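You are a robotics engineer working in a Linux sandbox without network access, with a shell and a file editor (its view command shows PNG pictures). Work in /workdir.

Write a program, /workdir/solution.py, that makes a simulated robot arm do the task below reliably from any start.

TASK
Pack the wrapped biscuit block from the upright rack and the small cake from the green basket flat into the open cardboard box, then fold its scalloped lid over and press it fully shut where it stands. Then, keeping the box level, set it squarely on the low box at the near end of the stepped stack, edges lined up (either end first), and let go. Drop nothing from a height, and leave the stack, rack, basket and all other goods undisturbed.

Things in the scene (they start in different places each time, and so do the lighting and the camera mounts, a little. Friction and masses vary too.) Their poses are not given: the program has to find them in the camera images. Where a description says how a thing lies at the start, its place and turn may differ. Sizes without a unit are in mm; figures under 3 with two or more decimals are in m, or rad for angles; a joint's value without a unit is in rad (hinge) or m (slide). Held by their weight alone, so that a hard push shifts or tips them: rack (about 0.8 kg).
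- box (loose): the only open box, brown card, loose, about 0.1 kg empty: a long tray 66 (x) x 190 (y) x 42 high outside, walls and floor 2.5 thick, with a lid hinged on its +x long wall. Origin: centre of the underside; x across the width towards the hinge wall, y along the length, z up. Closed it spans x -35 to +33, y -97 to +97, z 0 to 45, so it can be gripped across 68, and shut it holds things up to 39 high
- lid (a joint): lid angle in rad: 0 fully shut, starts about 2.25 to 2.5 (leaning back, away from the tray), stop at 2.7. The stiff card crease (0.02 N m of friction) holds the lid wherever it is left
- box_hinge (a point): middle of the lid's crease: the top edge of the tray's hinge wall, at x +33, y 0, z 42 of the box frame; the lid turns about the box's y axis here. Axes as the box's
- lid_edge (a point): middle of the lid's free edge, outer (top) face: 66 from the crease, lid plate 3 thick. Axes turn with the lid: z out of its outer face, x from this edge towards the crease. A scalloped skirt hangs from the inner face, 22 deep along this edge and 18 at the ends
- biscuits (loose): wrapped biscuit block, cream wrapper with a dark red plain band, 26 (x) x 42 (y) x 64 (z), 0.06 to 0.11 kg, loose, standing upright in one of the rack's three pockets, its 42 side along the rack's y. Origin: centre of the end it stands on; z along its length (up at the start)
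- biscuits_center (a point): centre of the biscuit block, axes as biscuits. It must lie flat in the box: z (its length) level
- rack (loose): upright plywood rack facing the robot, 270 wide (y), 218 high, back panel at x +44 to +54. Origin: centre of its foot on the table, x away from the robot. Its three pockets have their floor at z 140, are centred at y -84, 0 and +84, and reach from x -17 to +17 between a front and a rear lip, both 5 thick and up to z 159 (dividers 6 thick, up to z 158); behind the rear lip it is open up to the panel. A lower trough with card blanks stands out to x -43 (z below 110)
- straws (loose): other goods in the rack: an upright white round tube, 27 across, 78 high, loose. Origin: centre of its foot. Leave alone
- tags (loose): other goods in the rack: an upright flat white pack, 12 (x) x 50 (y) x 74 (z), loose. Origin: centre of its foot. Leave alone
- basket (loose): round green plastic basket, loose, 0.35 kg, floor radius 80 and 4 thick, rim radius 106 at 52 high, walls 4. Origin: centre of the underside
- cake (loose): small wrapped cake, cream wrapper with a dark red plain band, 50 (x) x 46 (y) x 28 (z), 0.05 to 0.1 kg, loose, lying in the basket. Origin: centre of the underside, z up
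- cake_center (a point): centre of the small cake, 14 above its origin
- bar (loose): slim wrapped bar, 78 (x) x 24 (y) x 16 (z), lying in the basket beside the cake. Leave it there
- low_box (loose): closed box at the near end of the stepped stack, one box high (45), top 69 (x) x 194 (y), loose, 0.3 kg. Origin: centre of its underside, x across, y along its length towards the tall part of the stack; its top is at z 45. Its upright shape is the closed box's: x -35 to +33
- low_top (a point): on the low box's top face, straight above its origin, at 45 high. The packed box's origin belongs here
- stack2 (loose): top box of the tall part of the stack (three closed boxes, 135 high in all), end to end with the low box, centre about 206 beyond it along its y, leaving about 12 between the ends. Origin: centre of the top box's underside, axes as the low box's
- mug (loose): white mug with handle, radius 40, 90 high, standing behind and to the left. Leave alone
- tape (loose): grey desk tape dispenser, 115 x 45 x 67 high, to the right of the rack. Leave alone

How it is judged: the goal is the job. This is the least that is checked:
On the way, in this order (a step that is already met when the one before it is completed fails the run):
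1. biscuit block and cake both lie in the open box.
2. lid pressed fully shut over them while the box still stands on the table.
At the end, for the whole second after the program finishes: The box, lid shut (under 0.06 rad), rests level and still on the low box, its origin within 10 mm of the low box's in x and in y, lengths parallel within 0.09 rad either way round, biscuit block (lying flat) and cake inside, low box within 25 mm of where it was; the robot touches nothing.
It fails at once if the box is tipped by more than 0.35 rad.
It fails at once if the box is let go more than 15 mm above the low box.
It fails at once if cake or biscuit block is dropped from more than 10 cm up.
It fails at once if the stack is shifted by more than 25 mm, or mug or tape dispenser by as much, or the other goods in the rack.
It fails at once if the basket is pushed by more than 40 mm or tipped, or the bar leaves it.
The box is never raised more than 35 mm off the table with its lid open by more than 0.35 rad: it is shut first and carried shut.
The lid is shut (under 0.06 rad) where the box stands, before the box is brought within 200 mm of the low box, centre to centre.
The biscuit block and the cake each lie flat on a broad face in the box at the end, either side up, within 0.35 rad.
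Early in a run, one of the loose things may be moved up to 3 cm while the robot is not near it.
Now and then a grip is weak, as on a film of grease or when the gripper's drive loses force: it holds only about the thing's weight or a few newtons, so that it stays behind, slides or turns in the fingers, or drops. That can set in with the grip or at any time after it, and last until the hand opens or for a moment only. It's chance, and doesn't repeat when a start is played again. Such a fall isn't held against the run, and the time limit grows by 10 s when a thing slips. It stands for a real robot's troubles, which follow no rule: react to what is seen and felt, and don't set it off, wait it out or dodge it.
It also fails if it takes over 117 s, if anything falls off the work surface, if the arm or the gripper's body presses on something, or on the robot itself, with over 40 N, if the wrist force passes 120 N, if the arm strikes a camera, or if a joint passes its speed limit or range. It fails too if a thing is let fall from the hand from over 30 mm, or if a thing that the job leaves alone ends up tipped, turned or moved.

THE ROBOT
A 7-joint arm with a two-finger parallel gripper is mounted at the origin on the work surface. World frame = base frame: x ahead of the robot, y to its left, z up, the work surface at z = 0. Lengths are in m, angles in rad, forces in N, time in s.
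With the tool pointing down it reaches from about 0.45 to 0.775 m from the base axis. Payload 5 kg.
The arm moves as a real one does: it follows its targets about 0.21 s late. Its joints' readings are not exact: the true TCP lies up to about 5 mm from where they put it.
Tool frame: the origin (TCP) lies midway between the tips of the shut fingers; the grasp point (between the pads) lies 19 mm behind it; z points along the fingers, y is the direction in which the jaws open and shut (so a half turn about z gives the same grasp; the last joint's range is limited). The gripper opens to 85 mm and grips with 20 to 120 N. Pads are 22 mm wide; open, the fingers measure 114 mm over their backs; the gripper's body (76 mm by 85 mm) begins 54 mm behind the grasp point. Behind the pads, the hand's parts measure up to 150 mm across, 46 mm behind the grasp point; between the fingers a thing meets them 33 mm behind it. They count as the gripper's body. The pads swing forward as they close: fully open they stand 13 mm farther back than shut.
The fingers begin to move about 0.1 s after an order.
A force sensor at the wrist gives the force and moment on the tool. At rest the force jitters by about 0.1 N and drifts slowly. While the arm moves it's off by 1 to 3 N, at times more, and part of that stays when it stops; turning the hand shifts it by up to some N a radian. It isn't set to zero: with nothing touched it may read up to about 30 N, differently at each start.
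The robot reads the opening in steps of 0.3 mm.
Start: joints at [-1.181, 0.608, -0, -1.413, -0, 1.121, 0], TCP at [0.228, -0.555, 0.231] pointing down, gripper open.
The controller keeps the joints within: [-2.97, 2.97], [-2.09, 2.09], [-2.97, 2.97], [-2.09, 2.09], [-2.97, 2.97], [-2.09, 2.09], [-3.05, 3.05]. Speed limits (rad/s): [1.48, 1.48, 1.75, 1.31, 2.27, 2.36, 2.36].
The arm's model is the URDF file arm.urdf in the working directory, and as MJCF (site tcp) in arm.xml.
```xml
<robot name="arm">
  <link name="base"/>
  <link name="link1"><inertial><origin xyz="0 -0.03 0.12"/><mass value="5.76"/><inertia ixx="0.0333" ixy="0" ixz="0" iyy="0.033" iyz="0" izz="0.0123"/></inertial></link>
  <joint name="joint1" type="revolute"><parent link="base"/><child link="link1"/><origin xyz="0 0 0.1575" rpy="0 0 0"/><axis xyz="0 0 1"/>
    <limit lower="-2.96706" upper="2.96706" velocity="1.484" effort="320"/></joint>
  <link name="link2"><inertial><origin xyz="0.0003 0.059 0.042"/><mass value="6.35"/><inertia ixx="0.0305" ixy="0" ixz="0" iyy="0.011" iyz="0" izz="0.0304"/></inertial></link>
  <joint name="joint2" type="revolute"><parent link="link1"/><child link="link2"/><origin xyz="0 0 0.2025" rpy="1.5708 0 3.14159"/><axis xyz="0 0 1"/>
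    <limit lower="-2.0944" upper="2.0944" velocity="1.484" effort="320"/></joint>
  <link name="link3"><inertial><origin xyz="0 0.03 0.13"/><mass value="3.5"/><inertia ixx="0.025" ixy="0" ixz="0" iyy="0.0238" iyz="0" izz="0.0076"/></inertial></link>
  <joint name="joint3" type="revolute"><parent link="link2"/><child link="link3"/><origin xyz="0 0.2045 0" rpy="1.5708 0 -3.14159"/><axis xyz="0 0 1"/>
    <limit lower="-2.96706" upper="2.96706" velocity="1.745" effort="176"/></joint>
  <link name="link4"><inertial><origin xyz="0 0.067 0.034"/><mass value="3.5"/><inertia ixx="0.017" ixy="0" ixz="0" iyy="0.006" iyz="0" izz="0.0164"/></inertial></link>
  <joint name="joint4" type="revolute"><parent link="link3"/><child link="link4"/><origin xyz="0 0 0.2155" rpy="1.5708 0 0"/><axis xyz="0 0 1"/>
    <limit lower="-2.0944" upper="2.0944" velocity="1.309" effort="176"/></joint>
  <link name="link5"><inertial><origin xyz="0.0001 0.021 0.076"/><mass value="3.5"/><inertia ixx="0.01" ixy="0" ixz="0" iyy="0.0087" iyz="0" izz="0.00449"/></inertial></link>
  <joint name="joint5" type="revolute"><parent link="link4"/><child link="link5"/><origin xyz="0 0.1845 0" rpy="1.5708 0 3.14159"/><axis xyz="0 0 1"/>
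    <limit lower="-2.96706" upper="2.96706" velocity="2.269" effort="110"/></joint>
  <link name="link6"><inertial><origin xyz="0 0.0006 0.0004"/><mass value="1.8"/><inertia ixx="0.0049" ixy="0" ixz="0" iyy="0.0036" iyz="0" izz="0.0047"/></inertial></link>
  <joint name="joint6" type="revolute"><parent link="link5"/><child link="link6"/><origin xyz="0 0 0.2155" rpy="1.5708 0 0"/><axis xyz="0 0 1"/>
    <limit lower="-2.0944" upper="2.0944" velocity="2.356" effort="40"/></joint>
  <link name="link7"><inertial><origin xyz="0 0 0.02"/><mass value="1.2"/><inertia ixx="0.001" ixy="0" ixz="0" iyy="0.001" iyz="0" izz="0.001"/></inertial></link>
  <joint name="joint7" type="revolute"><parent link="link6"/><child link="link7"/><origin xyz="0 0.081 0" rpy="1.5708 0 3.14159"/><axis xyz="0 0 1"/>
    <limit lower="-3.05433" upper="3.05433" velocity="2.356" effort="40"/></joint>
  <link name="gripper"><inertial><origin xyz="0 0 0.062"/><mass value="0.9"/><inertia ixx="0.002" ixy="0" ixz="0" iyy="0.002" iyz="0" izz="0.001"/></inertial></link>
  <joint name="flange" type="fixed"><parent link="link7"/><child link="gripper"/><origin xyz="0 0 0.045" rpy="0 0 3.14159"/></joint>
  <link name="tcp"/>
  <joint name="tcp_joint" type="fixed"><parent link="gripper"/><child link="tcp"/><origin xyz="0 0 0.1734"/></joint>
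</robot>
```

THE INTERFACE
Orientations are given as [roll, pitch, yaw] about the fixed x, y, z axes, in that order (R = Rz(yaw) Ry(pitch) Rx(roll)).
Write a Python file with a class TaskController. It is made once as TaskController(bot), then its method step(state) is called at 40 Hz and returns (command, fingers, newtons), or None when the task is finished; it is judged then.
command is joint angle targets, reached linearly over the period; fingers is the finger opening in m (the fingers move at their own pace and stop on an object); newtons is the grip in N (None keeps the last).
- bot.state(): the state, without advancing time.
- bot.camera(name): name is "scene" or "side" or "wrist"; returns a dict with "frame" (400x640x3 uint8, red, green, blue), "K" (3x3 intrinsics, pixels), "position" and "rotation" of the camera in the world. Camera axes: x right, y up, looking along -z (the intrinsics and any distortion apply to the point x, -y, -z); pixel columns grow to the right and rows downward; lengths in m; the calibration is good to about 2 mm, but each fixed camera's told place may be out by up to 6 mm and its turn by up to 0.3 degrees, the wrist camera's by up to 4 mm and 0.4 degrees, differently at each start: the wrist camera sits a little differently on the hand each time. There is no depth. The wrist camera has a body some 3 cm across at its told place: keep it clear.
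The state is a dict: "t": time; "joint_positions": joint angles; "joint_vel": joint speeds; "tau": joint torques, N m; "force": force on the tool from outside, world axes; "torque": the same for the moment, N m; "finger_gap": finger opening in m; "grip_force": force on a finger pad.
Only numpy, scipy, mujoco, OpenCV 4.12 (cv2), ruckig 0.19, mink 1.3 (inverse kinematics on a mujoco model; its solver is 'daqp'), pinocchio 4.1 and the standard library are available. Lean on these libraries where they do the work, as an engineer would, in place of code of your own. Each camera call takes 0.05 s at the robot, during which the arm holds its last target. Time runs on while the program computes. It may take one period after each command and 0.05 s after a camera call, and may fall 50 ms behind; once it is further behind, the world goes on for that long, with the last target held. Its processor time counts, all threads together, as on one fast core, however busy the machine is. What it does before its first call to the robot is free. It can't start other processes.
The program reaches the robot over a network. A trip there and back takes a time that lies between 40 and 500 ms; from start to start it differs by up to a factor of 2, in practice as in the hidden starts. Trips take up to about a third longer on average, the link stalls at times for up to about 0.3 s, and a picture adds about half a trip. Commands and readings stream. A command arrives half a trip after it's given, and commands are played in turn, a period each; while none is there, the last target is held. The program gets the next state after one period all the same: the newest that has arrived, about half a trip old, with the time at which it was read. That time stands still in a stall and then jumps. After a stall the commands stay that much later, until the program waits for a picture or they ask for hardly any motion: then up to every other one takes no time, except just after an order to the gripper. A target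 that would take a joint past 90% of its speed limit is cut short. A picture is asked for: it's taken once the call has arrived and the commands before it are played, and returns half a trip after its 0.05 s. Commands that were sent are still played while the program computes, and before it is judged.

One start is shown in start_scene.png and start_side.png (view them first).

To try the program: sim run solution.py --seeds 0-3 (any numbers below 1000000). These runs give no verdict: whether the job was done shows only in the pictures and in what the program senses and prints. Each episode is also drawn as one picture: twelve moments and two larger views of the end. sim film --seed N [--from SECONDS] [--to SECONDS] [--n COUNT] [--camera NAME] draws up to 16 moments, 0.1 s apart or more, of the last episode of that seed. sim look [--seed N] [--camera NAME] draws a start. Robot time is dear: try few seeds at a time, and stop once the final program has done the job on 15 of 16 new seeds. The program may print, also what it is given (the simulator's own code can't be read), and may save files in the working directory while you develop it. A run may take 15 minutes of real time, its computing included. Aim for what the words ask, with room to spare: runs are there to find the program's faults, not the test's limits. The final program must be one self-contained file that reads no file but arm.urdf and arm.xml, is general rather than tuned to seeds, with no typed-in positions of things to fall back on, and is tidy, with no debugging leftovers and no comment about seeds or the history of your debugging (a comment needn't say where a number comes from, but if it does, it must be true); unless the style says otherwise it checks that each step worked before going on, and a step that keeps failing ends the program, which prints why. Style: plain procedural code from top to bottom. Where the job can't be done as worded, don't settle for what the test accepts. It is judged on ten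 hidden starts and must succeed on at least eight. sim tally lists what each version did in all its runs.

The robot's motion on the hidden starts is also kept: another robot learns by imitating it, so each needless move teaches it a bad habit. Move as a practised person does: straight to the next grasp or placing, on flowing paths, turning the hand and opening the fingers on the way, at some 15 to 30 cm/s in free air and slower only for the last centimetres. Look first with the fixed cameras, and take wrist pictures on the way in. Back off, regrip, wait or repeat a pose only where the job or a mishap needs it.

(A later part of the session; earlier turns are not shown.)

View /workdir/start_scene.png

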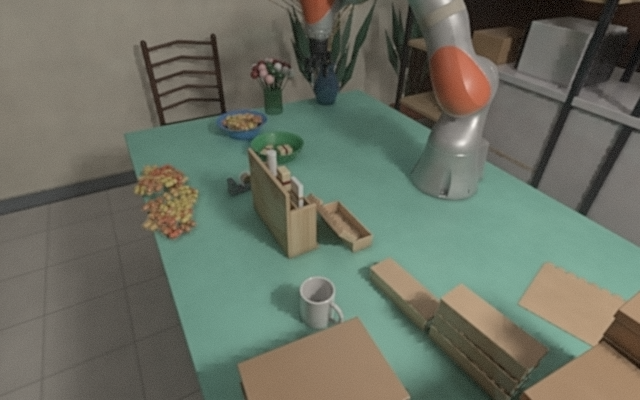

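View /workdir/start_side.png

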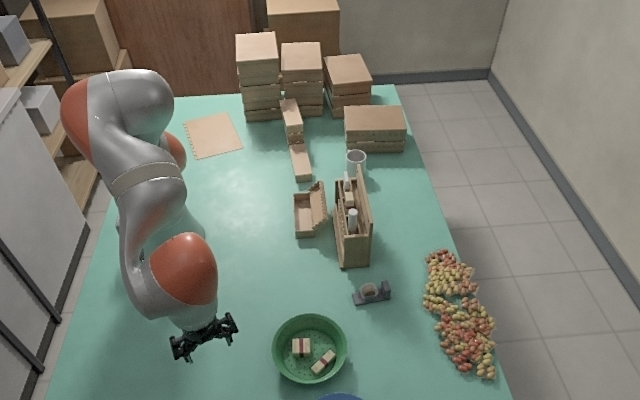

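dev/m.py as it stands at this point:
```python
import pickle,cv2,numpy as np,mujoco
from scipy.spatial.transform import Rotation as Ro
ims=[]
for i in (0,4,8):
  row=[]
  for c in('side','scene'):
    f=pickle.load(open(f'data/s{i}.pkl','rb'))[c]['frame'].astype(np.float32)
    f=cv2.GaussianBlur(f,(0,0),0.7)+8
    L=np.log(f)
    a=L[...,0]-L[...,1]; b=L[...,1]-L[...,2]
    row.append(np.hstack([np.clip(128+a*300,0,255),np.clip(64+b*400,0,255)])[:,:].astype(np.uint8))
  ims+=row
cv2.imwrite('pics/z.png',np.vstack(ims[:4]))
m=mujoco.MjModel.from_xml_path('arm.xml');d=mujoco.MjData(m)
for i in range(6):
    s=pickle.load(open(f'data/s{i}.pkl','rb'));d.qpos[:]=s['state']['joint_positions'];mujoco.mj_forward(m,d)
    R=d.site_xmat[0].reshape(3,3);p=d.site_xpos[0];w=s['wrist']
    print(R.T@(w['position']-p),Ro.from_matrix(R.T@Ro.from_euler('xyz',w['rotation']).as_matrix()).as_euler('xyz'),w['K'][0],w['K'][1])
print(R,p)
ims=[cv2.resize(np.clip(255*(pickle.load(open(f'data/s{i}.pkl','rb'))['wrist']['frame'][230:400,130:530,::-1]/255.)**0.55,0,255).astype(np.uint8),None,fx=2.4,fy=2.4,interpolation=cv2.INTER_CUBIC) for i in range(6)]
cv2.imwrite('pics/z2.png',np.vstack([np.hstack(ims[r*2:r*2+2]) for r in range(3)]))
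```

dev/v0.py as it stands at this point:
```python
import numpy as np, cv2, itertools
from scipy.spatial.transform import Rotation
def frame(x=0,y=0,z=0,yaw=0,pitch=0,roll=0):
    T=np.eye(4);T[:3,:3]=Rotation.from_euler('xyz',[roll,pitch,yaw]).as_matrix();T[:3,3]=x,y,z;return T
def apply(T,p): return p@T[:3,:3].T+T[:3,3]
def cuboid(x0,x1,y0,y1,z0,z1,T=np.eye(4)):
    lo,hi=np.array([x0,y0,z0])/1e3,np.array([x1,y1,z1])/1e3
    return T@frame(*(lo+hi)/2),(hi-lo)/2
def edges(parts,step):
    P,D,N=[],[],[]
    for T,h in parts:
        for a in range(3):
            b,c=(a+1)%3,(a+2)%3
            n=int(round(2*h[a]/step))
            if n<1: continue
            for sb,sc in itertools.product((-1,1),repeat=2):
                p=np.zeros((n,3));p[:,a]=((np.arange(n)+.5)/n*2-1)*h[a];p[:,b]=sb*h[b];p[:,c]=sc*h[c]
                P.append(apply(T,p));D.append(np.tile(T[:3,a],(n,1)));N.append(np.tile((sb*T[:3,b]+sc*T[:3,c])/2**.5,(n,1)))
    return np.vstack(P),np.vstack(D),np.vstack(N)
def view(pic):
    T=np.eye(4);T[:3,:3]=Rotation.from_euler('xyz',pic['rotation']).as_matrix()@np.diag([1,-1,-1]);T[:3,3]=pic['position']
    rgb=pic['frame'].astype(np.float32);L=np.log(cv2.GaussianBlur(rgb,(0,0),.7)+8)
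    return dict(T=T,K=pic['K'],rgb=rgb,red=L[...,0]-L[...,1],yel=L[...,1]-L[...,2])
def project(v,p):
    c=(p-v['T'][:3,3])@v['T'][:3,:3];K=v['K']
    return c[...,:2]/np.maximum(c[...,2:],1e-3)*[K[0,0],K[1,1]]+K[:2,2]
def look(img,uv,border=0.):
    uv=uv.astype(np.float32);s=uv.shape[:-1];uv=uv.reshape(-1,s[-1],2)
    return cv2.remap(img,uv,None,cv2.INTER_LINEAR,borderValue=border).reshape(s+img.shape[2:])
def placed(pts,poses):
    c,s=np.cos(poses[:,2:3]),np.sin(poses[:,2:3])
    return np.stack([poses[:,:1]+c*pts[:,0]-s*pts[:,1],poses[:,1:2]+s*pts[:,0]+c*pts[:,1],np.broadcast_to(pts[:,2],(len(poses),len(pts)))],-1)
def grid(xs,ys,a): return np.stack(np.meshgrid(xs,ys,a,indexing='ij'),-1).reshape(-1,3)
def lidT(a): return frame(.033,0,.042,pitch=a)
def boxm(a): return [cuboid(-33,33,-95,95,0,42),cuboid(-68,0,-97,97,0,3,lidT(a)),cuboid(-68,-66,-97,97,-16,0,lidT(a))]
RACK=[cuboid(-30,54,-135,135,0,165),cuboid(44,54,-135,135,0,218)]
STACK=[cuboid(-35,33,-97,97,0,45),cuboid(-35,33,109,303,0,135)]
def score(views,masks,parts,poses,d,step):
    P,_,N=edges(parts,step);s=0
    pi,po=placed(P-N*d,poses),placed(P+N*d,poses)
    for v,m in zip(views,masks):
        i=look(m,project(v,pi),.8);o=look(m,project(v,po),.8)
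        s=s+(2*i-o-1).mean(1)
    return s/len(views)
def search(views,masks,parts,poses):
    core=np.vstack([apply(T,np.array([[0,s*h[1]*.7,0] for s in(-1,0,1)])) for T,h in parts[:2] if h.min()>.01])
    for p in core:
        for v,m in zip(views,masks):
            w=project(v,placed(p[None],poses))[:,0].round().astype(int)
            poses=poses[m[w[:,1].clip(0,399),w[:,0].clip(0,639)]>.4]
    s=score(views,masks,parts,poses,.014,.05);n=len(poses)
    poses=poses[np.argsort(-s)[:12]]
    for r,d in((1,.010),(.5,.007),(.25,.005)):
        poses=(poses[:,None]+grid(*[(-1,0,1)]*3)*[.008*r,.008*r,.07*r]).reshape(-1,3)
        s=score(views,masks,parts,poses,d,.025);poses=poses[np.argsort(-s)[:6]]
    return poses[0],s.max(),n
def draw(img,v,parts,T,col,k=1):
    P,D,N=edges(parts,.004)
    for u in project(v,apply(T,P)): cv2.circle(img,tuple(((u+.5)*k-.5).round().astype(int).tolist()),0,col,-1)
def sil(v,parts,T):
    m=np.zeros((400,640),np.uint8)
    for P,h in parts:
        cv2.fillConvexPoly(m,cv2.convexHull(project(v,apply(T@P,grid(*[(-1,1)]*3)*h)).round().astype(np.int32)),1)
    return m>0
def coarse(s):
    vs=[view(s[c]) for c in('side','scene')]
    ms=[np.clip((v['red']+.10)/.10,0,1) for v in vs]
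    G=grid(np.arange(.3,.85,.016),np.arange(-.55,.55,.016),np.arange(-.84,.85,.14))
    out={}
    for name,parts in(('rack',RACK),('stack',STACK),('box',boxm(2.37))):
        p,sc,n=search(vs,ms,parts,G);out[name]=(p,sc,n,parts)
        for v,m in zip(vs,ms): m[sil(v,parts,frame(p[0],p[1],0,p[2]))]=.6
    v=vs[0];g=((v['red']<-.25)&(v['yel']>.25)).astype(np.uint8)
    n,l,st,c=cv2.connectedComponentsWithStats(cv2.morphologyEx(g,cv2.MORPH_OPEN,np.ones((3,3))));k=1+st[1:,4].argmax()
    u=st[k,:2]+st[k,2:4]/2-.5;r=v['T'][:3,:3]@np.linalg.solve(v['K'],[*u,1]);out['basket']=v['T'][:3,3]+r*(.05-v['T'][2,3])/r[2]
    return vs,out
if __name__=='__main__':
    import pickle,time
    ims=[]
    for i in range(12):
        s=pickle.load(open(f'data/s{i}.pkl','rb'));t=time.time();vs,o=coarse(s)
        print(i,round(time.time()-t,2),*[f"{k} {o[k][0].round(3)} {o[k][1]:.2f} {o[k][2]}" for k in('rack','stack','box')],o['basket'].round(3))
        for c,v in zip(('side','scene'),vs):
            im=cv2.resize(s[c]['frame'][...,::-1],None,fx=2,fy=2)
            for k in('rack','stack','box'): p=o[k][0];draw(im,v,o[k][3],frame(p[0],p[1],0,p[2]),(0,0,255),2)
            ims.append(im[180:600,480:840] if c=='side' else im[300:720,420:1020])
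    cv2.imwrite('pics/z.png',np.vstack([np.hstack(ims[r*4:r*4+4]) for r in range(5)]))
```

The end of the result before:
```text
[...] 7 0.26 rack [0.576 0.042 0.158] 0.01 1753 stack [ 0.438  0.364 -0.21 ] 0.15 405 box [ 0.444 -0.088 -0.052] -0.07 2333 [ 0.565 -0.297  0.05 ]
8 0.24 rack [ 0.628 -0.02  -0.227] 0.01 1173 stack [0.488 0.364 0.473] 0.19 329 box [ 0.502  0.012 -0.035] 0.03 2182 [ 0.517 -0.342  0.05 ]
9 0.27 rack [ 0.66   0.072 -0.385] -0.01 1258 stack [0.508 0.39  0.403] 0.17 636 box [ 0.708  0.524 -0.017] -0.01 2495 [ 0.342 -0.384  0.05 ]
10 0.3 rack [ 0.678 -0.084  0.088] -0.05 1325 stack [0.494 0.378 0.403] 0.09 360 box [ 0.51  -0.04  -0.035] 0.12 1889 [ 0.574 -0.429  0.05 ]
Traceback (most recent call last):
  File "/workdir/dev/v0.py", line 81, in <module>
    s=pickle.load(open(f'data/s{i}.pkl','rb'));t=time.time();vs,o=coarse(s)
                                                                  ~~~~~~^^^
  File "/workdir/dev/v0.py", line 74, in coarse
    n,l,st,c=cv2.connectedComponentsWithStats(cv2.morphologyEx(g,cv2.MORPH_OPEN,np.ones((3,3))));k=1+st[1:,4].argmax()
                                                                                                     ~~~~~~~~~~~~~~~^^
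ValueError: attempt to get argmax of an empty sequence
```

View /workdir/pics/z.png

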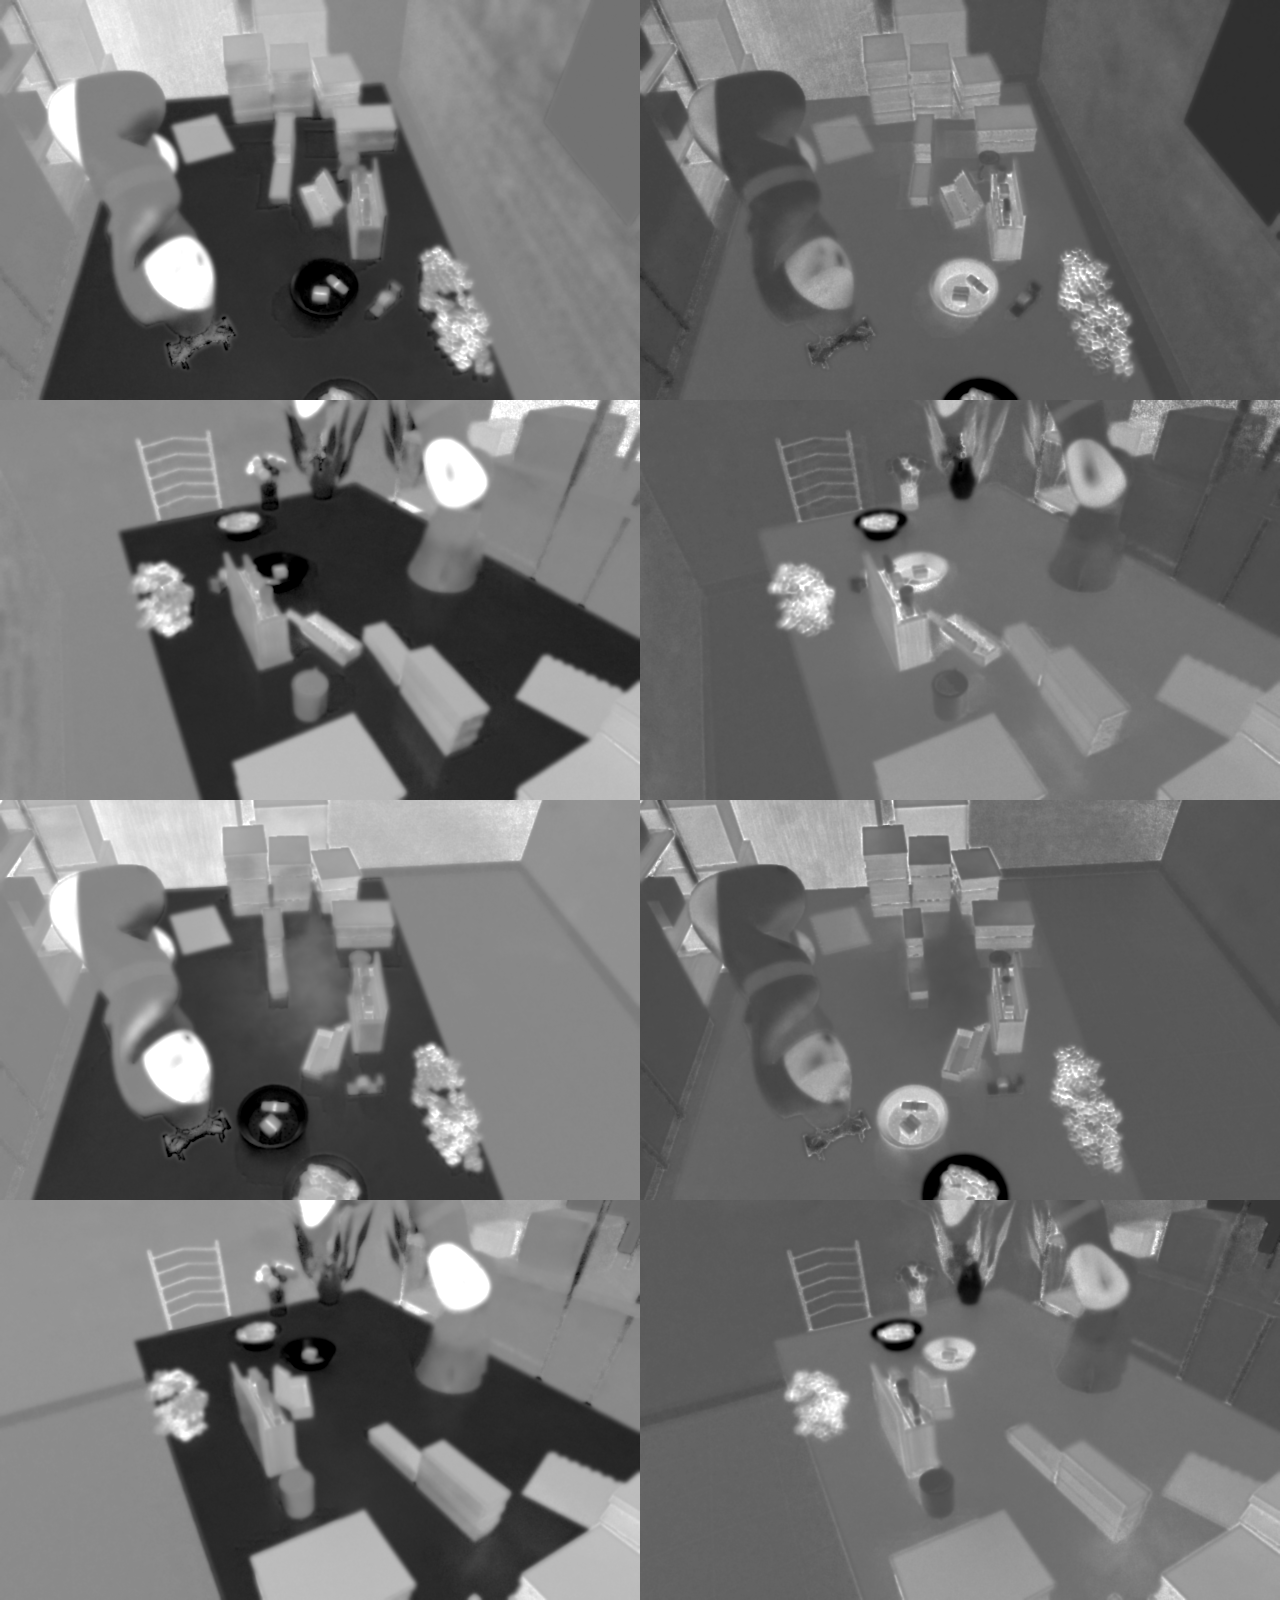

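```bash
cd /workdir; cat > dev/m.py <<'E'
import sys;sys.path.insert(0,'dev')
from v0 import *
import pickle
ims=[]
for i in range(12):
  s=pickle.load(open(f'data/s{i}.pkl','rb'));o=[]
  for c in('side','scene','wrist'):
    v=view(s[c]);p=placed(np.zeros((1,3)),grid(np.arange(.2,.8,.02),np.arange(-.6,.5,.02),[0]))[:,0]
    u=project(v,p) if c!='wrist' else grid(np.arange(0,640,10),np.arange(0,250,10),[0])[:,:2]
    o+=[np.percentile(look(v['red'],u[None]),[10,40,95]).round(2),np.percentile(look(v['yel'],u[None]),[10,50,98]).round(2)]
    if c=='side': ims.append(cv2.applyColorMap(np.clip(128+v['red'][90:380,220:430]*350,0,255).astype(np.uint8),cv2.COLORMAP_JET))
  print(i,*o)
cv2.imwrite('pics/z.png',cv2.resize(np.vstack([np.hstack(ims[r*6:r*6+6]) for r in range(2)]),None,fx=1.5,fy=1.5))
E
python dev/m.py
```

View /workdir/pics/z.png

```text
0 [-0.28 -0.27  0.13] [0.07 0.08 0.32] [-0.31 -0.29  0.18] [0.11 0.12 0.35] [-0.29 -0.27 -0.16] [0.08 0.1  0.21]
1 [-0.25 -0.19  0.13] [0.04 0.08 0.29] [-0.31 -0.29  0.14] [0.1  0.11 0.31] [-0.37 -0.27 -0.22] [0.08 0.1  0.39]
2 [-0.27 -0.25  0.13] [0.07 0.08 0.32] [-0.32 -0.29  0.19] [0.11 0.12 0.35] [-0.31 -0.28  0.22] [0.07 0.11 0.4 ]
3 [-0.25 -0.22  0.09] [0.05 0.08 0.24] [-0.31 -0.29  0.17] [0.11 0.12 0.32] [-0.29 -0.27 -0.24] [0.08 0.1  0.11]
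4 [-0.25 -0.21  0.13] [0.05 0.08 0.31] [-0.32 -0.28  0.19] [0.11 0.12 0.35] [-0.3  -0.27  0.2 ] [0.08 0.1  0.4 ]
5 [-0.26 -0.22  0.09] [0.04 0.07 0.3 ] [-0.31 -0.29  0.17] [0.12 0.13 0.36] [-0.3  -0.28  0.12] [0.08 0.11 0.39]
6 [-0.27 -0.25  0.14] [0.07 0.09 0.32] [-0.3  -0.27  0.17] [0.11 0.13 0.34] [-0.3  -0.26 -0.23] [0.09 0.11 0.37]
7 [-0.27 -0.23  0.1 ] [0.04 0.08 0.29] [-0.3  -0.29  0.16] [0.11 0.12 0.3 ] [-0.31 -0.28 -0.15] [0.08 0.1  0.34]
8 [-0.24 -0.2   0.08] [0.05 0.08 0.23] [-0.31 -0.3   0.15] [0.11 0.12 0.3 ] [-0.31 -0.27  0.12] [0.08 0.1  0.37]
9 [-0.25 -0.24  0.08] [0.07 0.08 0.26] [-0.32 -0.29  0.18] [0.11 0.12 0.35] [-0.3  -0.27 -0.12] [0.09 0.11 0.35]
10 [-0.25 -0.22  0.05] [0.05 0.08 0.23] [-0.3  -0.28  0.19] [0.11 0.12 0.35] [-0.35 -0.28 -0.23] [0.08 0.1  0.37]
11 [-0.26 -0.2   0.05] [0.05 0.08 0.2 ] [-0.31 -0.29  0.15] [0.1  0.11 0.3 ] [-0.32 -0.27  0.01] [0.1  0.12 0.4 ]
```

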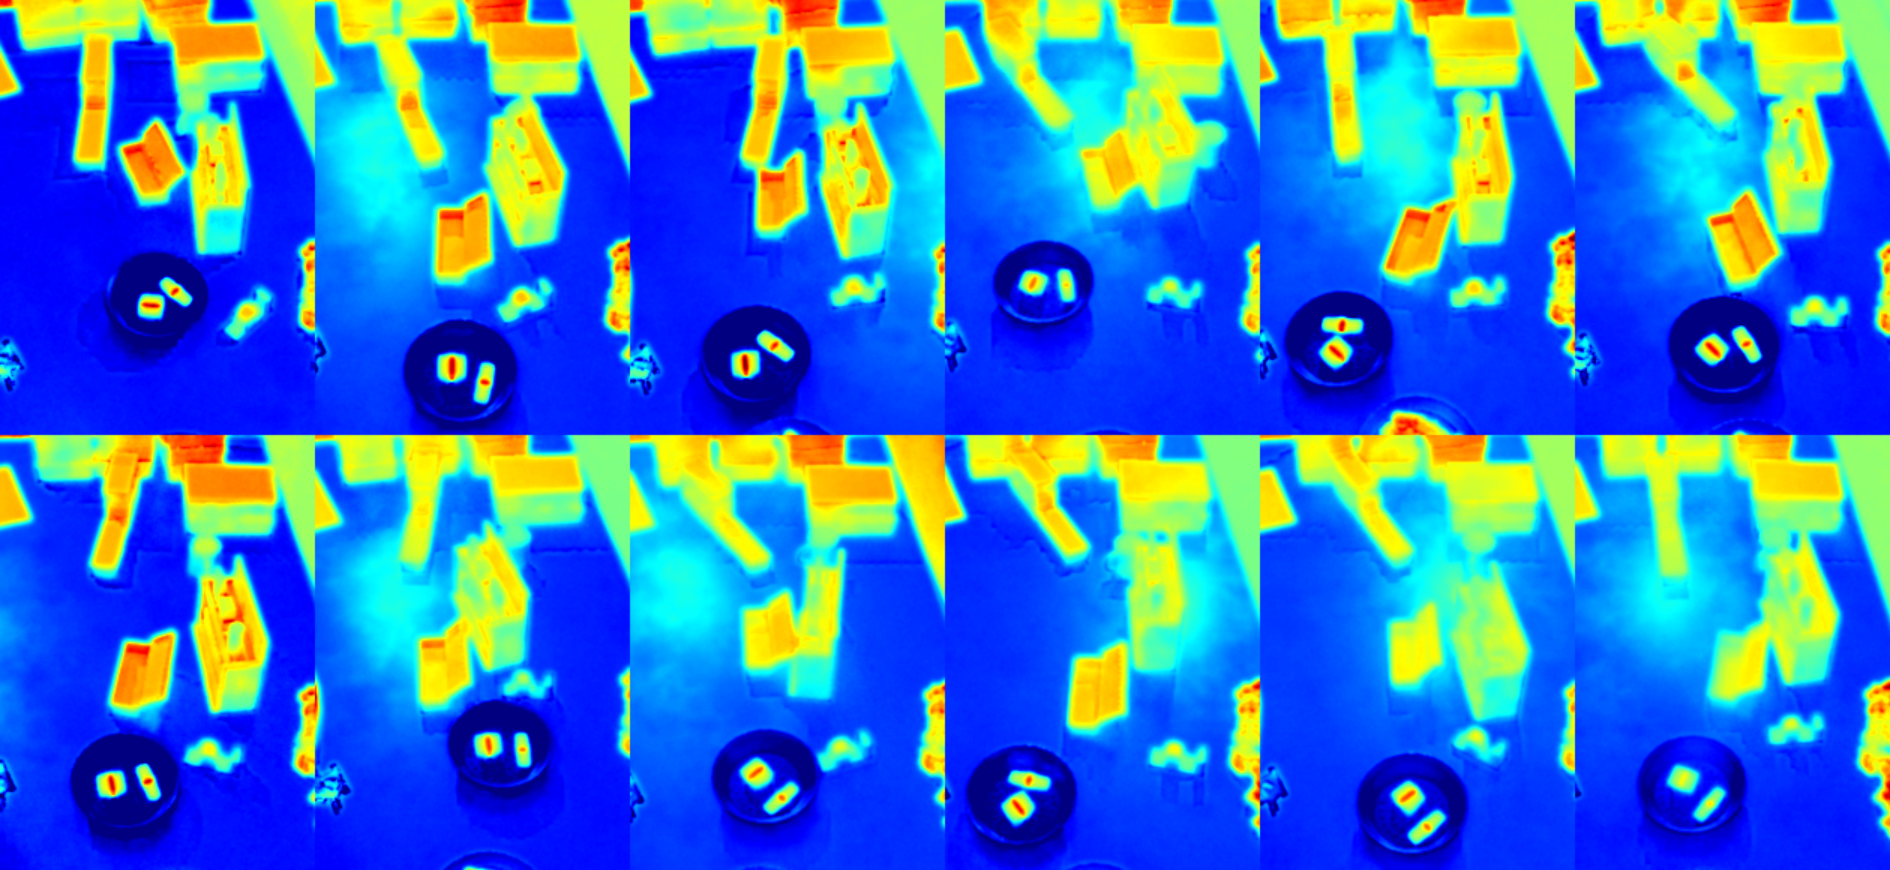

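```bash
cd /workdir; cat > dev/m.py <<'E'
import sys;sys.path.insert(0,'dev')
from v0 import *
import pickle
ims=[]
for i in range(12):
  s=pickle.load(open(f'data/s{i}.pkl','rb'));o=[]
  for c in('side','scene','wrist'):
    v=view(s[c]);p=placed(np.zeros((1,3)),grid(np.arange(.2,.8,.02),np.arange(-.6,.5,.02),[0]))[:,0]
    u=project(v,p) if c!='wrist' else grid(np.arange(0,640,10),np.arange(0,250,10),[0])[:,:2]
    f=cv2.GaussianBlur(v['rgb'],(0,0),.7)
    h=np.degrees(np.arctan2(f[...,1]-f[...,2],f[...,0]-f[...,1]))
    o+=[np.percentile(look(h,u[None]),[30,50,90,99]).round(0)]
    if c=='side': ims.append(cv2.applyColorMap(np.clip(h*1.4,0,255).astype(np.uint8)[90:380,220:430],cv2.COLORMAP_JET))
  print(i,*o)
cv2.imwrite('pics/z.png',cv2.resize(np.vstack([np.hstack(ims[r*6:r*6+6]) for r in range(2)]),None,fx=1.5,fy=1.5))
E
python dev/m.py
```

View /workdir/pics/z.png

```text
0 [145. 161. 163. 165.] [123. 155. 158. 164.] [157. 158. 160. 168.]
1 [144. 157. 161. 162.] [113. 157. 159. 160.] [156. 157. 160. 167.]
2 [142. 160. 162. 164.] [122. 156. 157. 161.] [155. 156. 159. 170.]
3 [150. 159. 161. 163.] [135. 154. 157. 162.] [157. 158. 160. 165.]
4 [144. 154. 159. 162.] [110. 154. 156. 165.] [156. 156. 160. 167.]
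5 [146. 160. 162. 164.] [137. 154. 155. 159.] [156. 157. 160. 165.]
6 [146. 159. 161. 163.] [126. 153. 156. 161.] [154. 155. 158. 166.]
7 [145. 159. 162. 164.] [132. 156. 157. 163.] [158. 158. 161. 167.]
8 [150. 156. 160. 162.] [137. 155. 157. 161.] [157. 157. 160. 166.]
9 [146. 159. 160. 161.] [137. 156. 158. 165.] [154. 155. 157. 163.]
10 [146. 158. 160. 162.] [121. 155. 157. 158.] [157. 158. 161. 170.]
11 [148. 157. 160. 162.] [128. 156. 158. 161.] [153. 154. 157. 162.]
```

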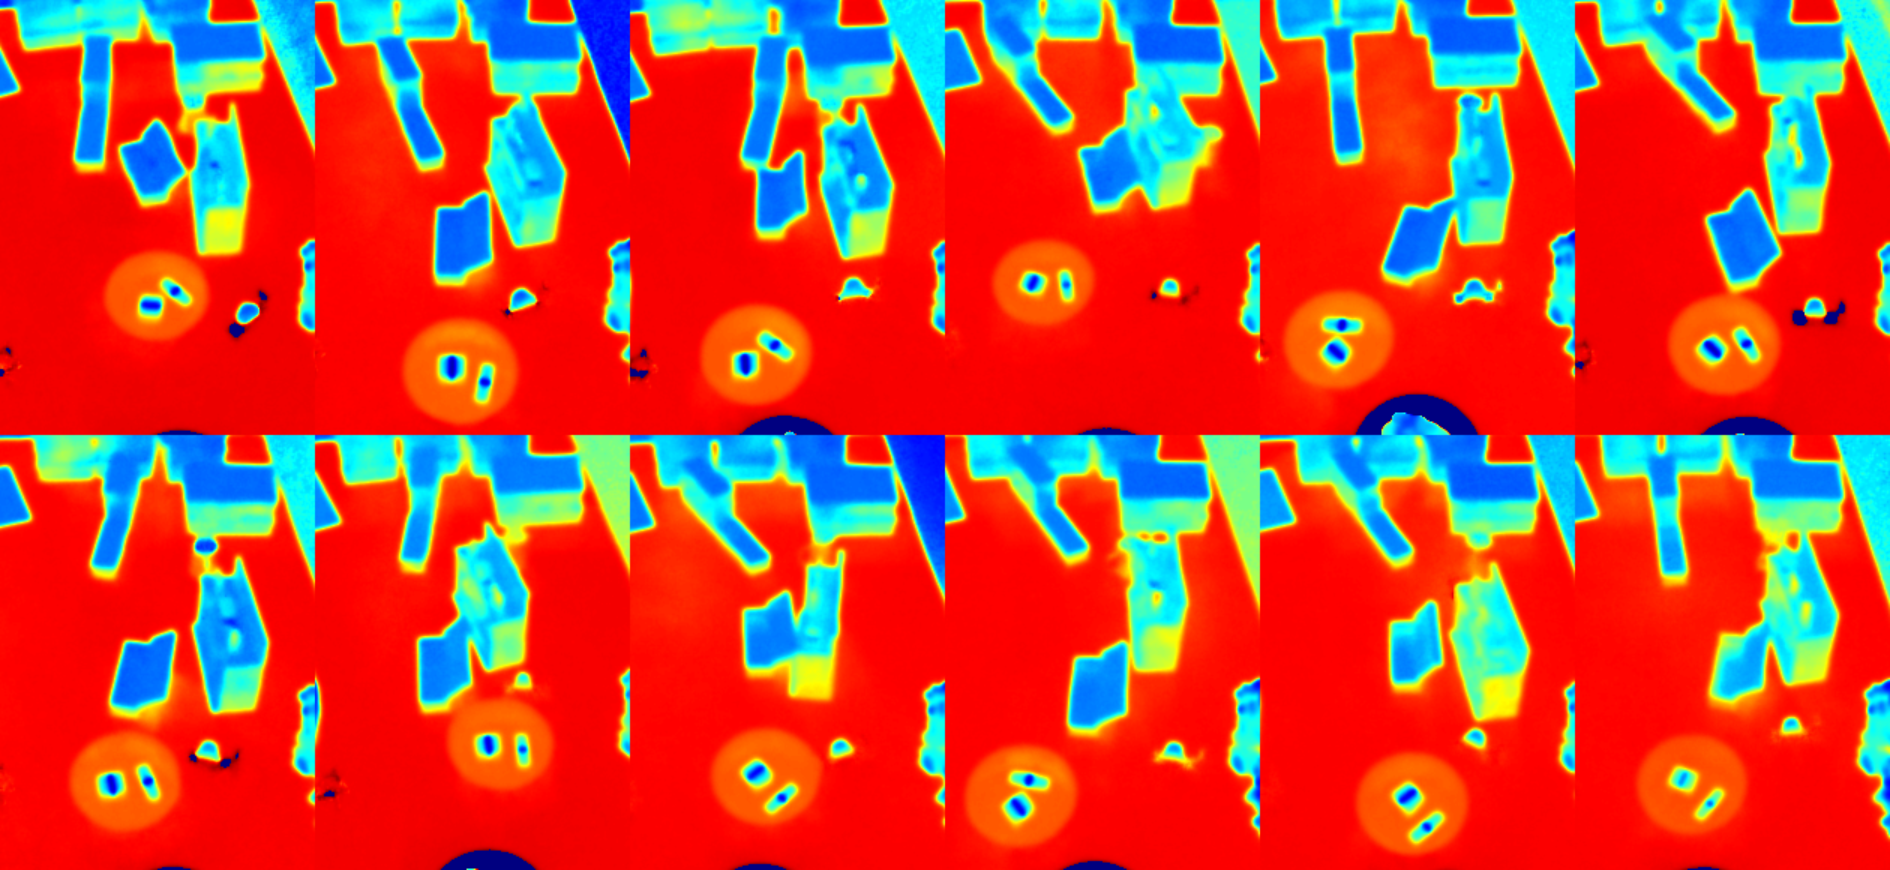

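```bash
cd /workdir; python - <<'E'
s=open('dev/v0.py').read()
s=s.replace("L=np.log(cv2.GaussianBlur(rgb,(0,0),.7)+8)","f=cv2.GaussianBlur(rgb,(0,0),.7)")
s=s.replace("red=L[...,0]-L[...,1],yel=L[...,1]-L[...,2]","hue=(np.degrees(np.arctan2(f[...,1]-f[...,2],f[...,0]-f[...,1]))+60)%360-60")
s=s.replace("np.clip((v['red']+.10)/.10,0,1)","np.clip((138-v['hue'])/25,0,1)")
s=s.replace("((v['red']<-.25)&(v['yel']>.25))","((v['hue']>132)&(v['hue']<150))").replace("np.ones((3,3))","np.ones((7,7))")
s=s.replace("for p in core:","for p in core:").replace("look(m,project(v,pi),.8)","look(m,project(v,pi),.9)").replace("po),.8)","po),.9)").replace("=.6\n","=.9\n")
open('dev/v0.py','w').write(s)
E
python dev/v0.py
```

View /workdir/pics/z.png

```text
0 0.4 rack [ 0.698 -0.008 -0.105] 0.18 1418 stack [ 0.432  0.244 -0.14 ] 0.31 192 box [0.542 0.112 0.175] 0.14 2033 [ 0.531 -0.274  0.05 ]
1 0.45 rack [0.67  0.002 0.158] 0.15 1710 stack [0.458 0.226 0.228] 0.13 349 box [ 0.51  -0.124 -0.07 ] 0.15 2604 [ 0.504 -0.448  0.05 ]
2 0.43 rack [ 0.702 -0.006  0.053] 0.23 1847 stack [ 0.522  0.25  -0.262] 0.23 364 box [ 0.522  0.03  -0.105] 0.17 2332 [ 0.447 -0.385  0.05 ]
3 0.45 rack [0.678 0.128 0.21 ] 0.15 1886 stack [0.424 0.358 0.455] 0.20 441 box [0.542 0.08  0.158] 0.08 2858 [ 0.404 -0.245  0.05 ]
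4 0.4 rack [ 0.714  0.    -0.087] 0.12 1429 stack [0.428 0.252 0.035] 0.35 337 box [ 0.55  -0.122 -0.385] 0.13 2284 [ 0.391 -0.372  0.05 ]
5 0.43 rack [ 0.702  0.042 -0.052] 0.11 1677 stack [0.536 0.37  0.438] 0.31 590 box [ 0.542 -0.136  0.193] 0.16 2528 [ 0.504 -0.382  0.05 ]
6 0.38 rack [ 0.706 -0.06   0.053] 0.30 1491 stack [ 0.46   0.34  -0.227] 0.24 274 box [ 0.506 -0.106 -0.157] 0.14 1955 [ 0.473 -0.383  0.05 ]
7 0.46 rack [0.58  0.044 0.175] 0.20 1981 stack [ 0.44   0.362 -0.21 ] 0.22 518 box [ 0.444 -0.096 -0.035] 0.11 2535 [ 0.564 -0.315  0.05 ]
8 0.41 rack [ 0.632 -0.018 -0.21 ] 0.25 1447 stack [0.488 0.364 0.455] 0.30 412 box [ 0.502  0.012 -0.035] 0.13 2433 [ 0.493 -0.375  0.05 ]
9 0.43 rack [ 0.696  0.06  -0.07 ] 0.14 1535 stack [0.51  0.39  0.403] 0.27 637 box [ 0.532 -0.148 -0.122] 0.16 2473 [ 0.386 -0.405  0.05 ]
10 0.39 rack [ 0.68  -0.08   0.088] 0.18 1599 stack [0.498 0.38  0.403] 0.12 396 box [ 0.512 -0.034 -0.035] 0.20 1963 [ 0.5   -0.434  0.05 ]
11 0.43 rack [0.716 0.024 0.105] 0.12 1674 stack [0.44 0.31 0.07] 0.29 415 box [ 0.564 -0.08  -0.21 ] 0.11 2389 [ 0.467 -0.383  0.05 ]
```

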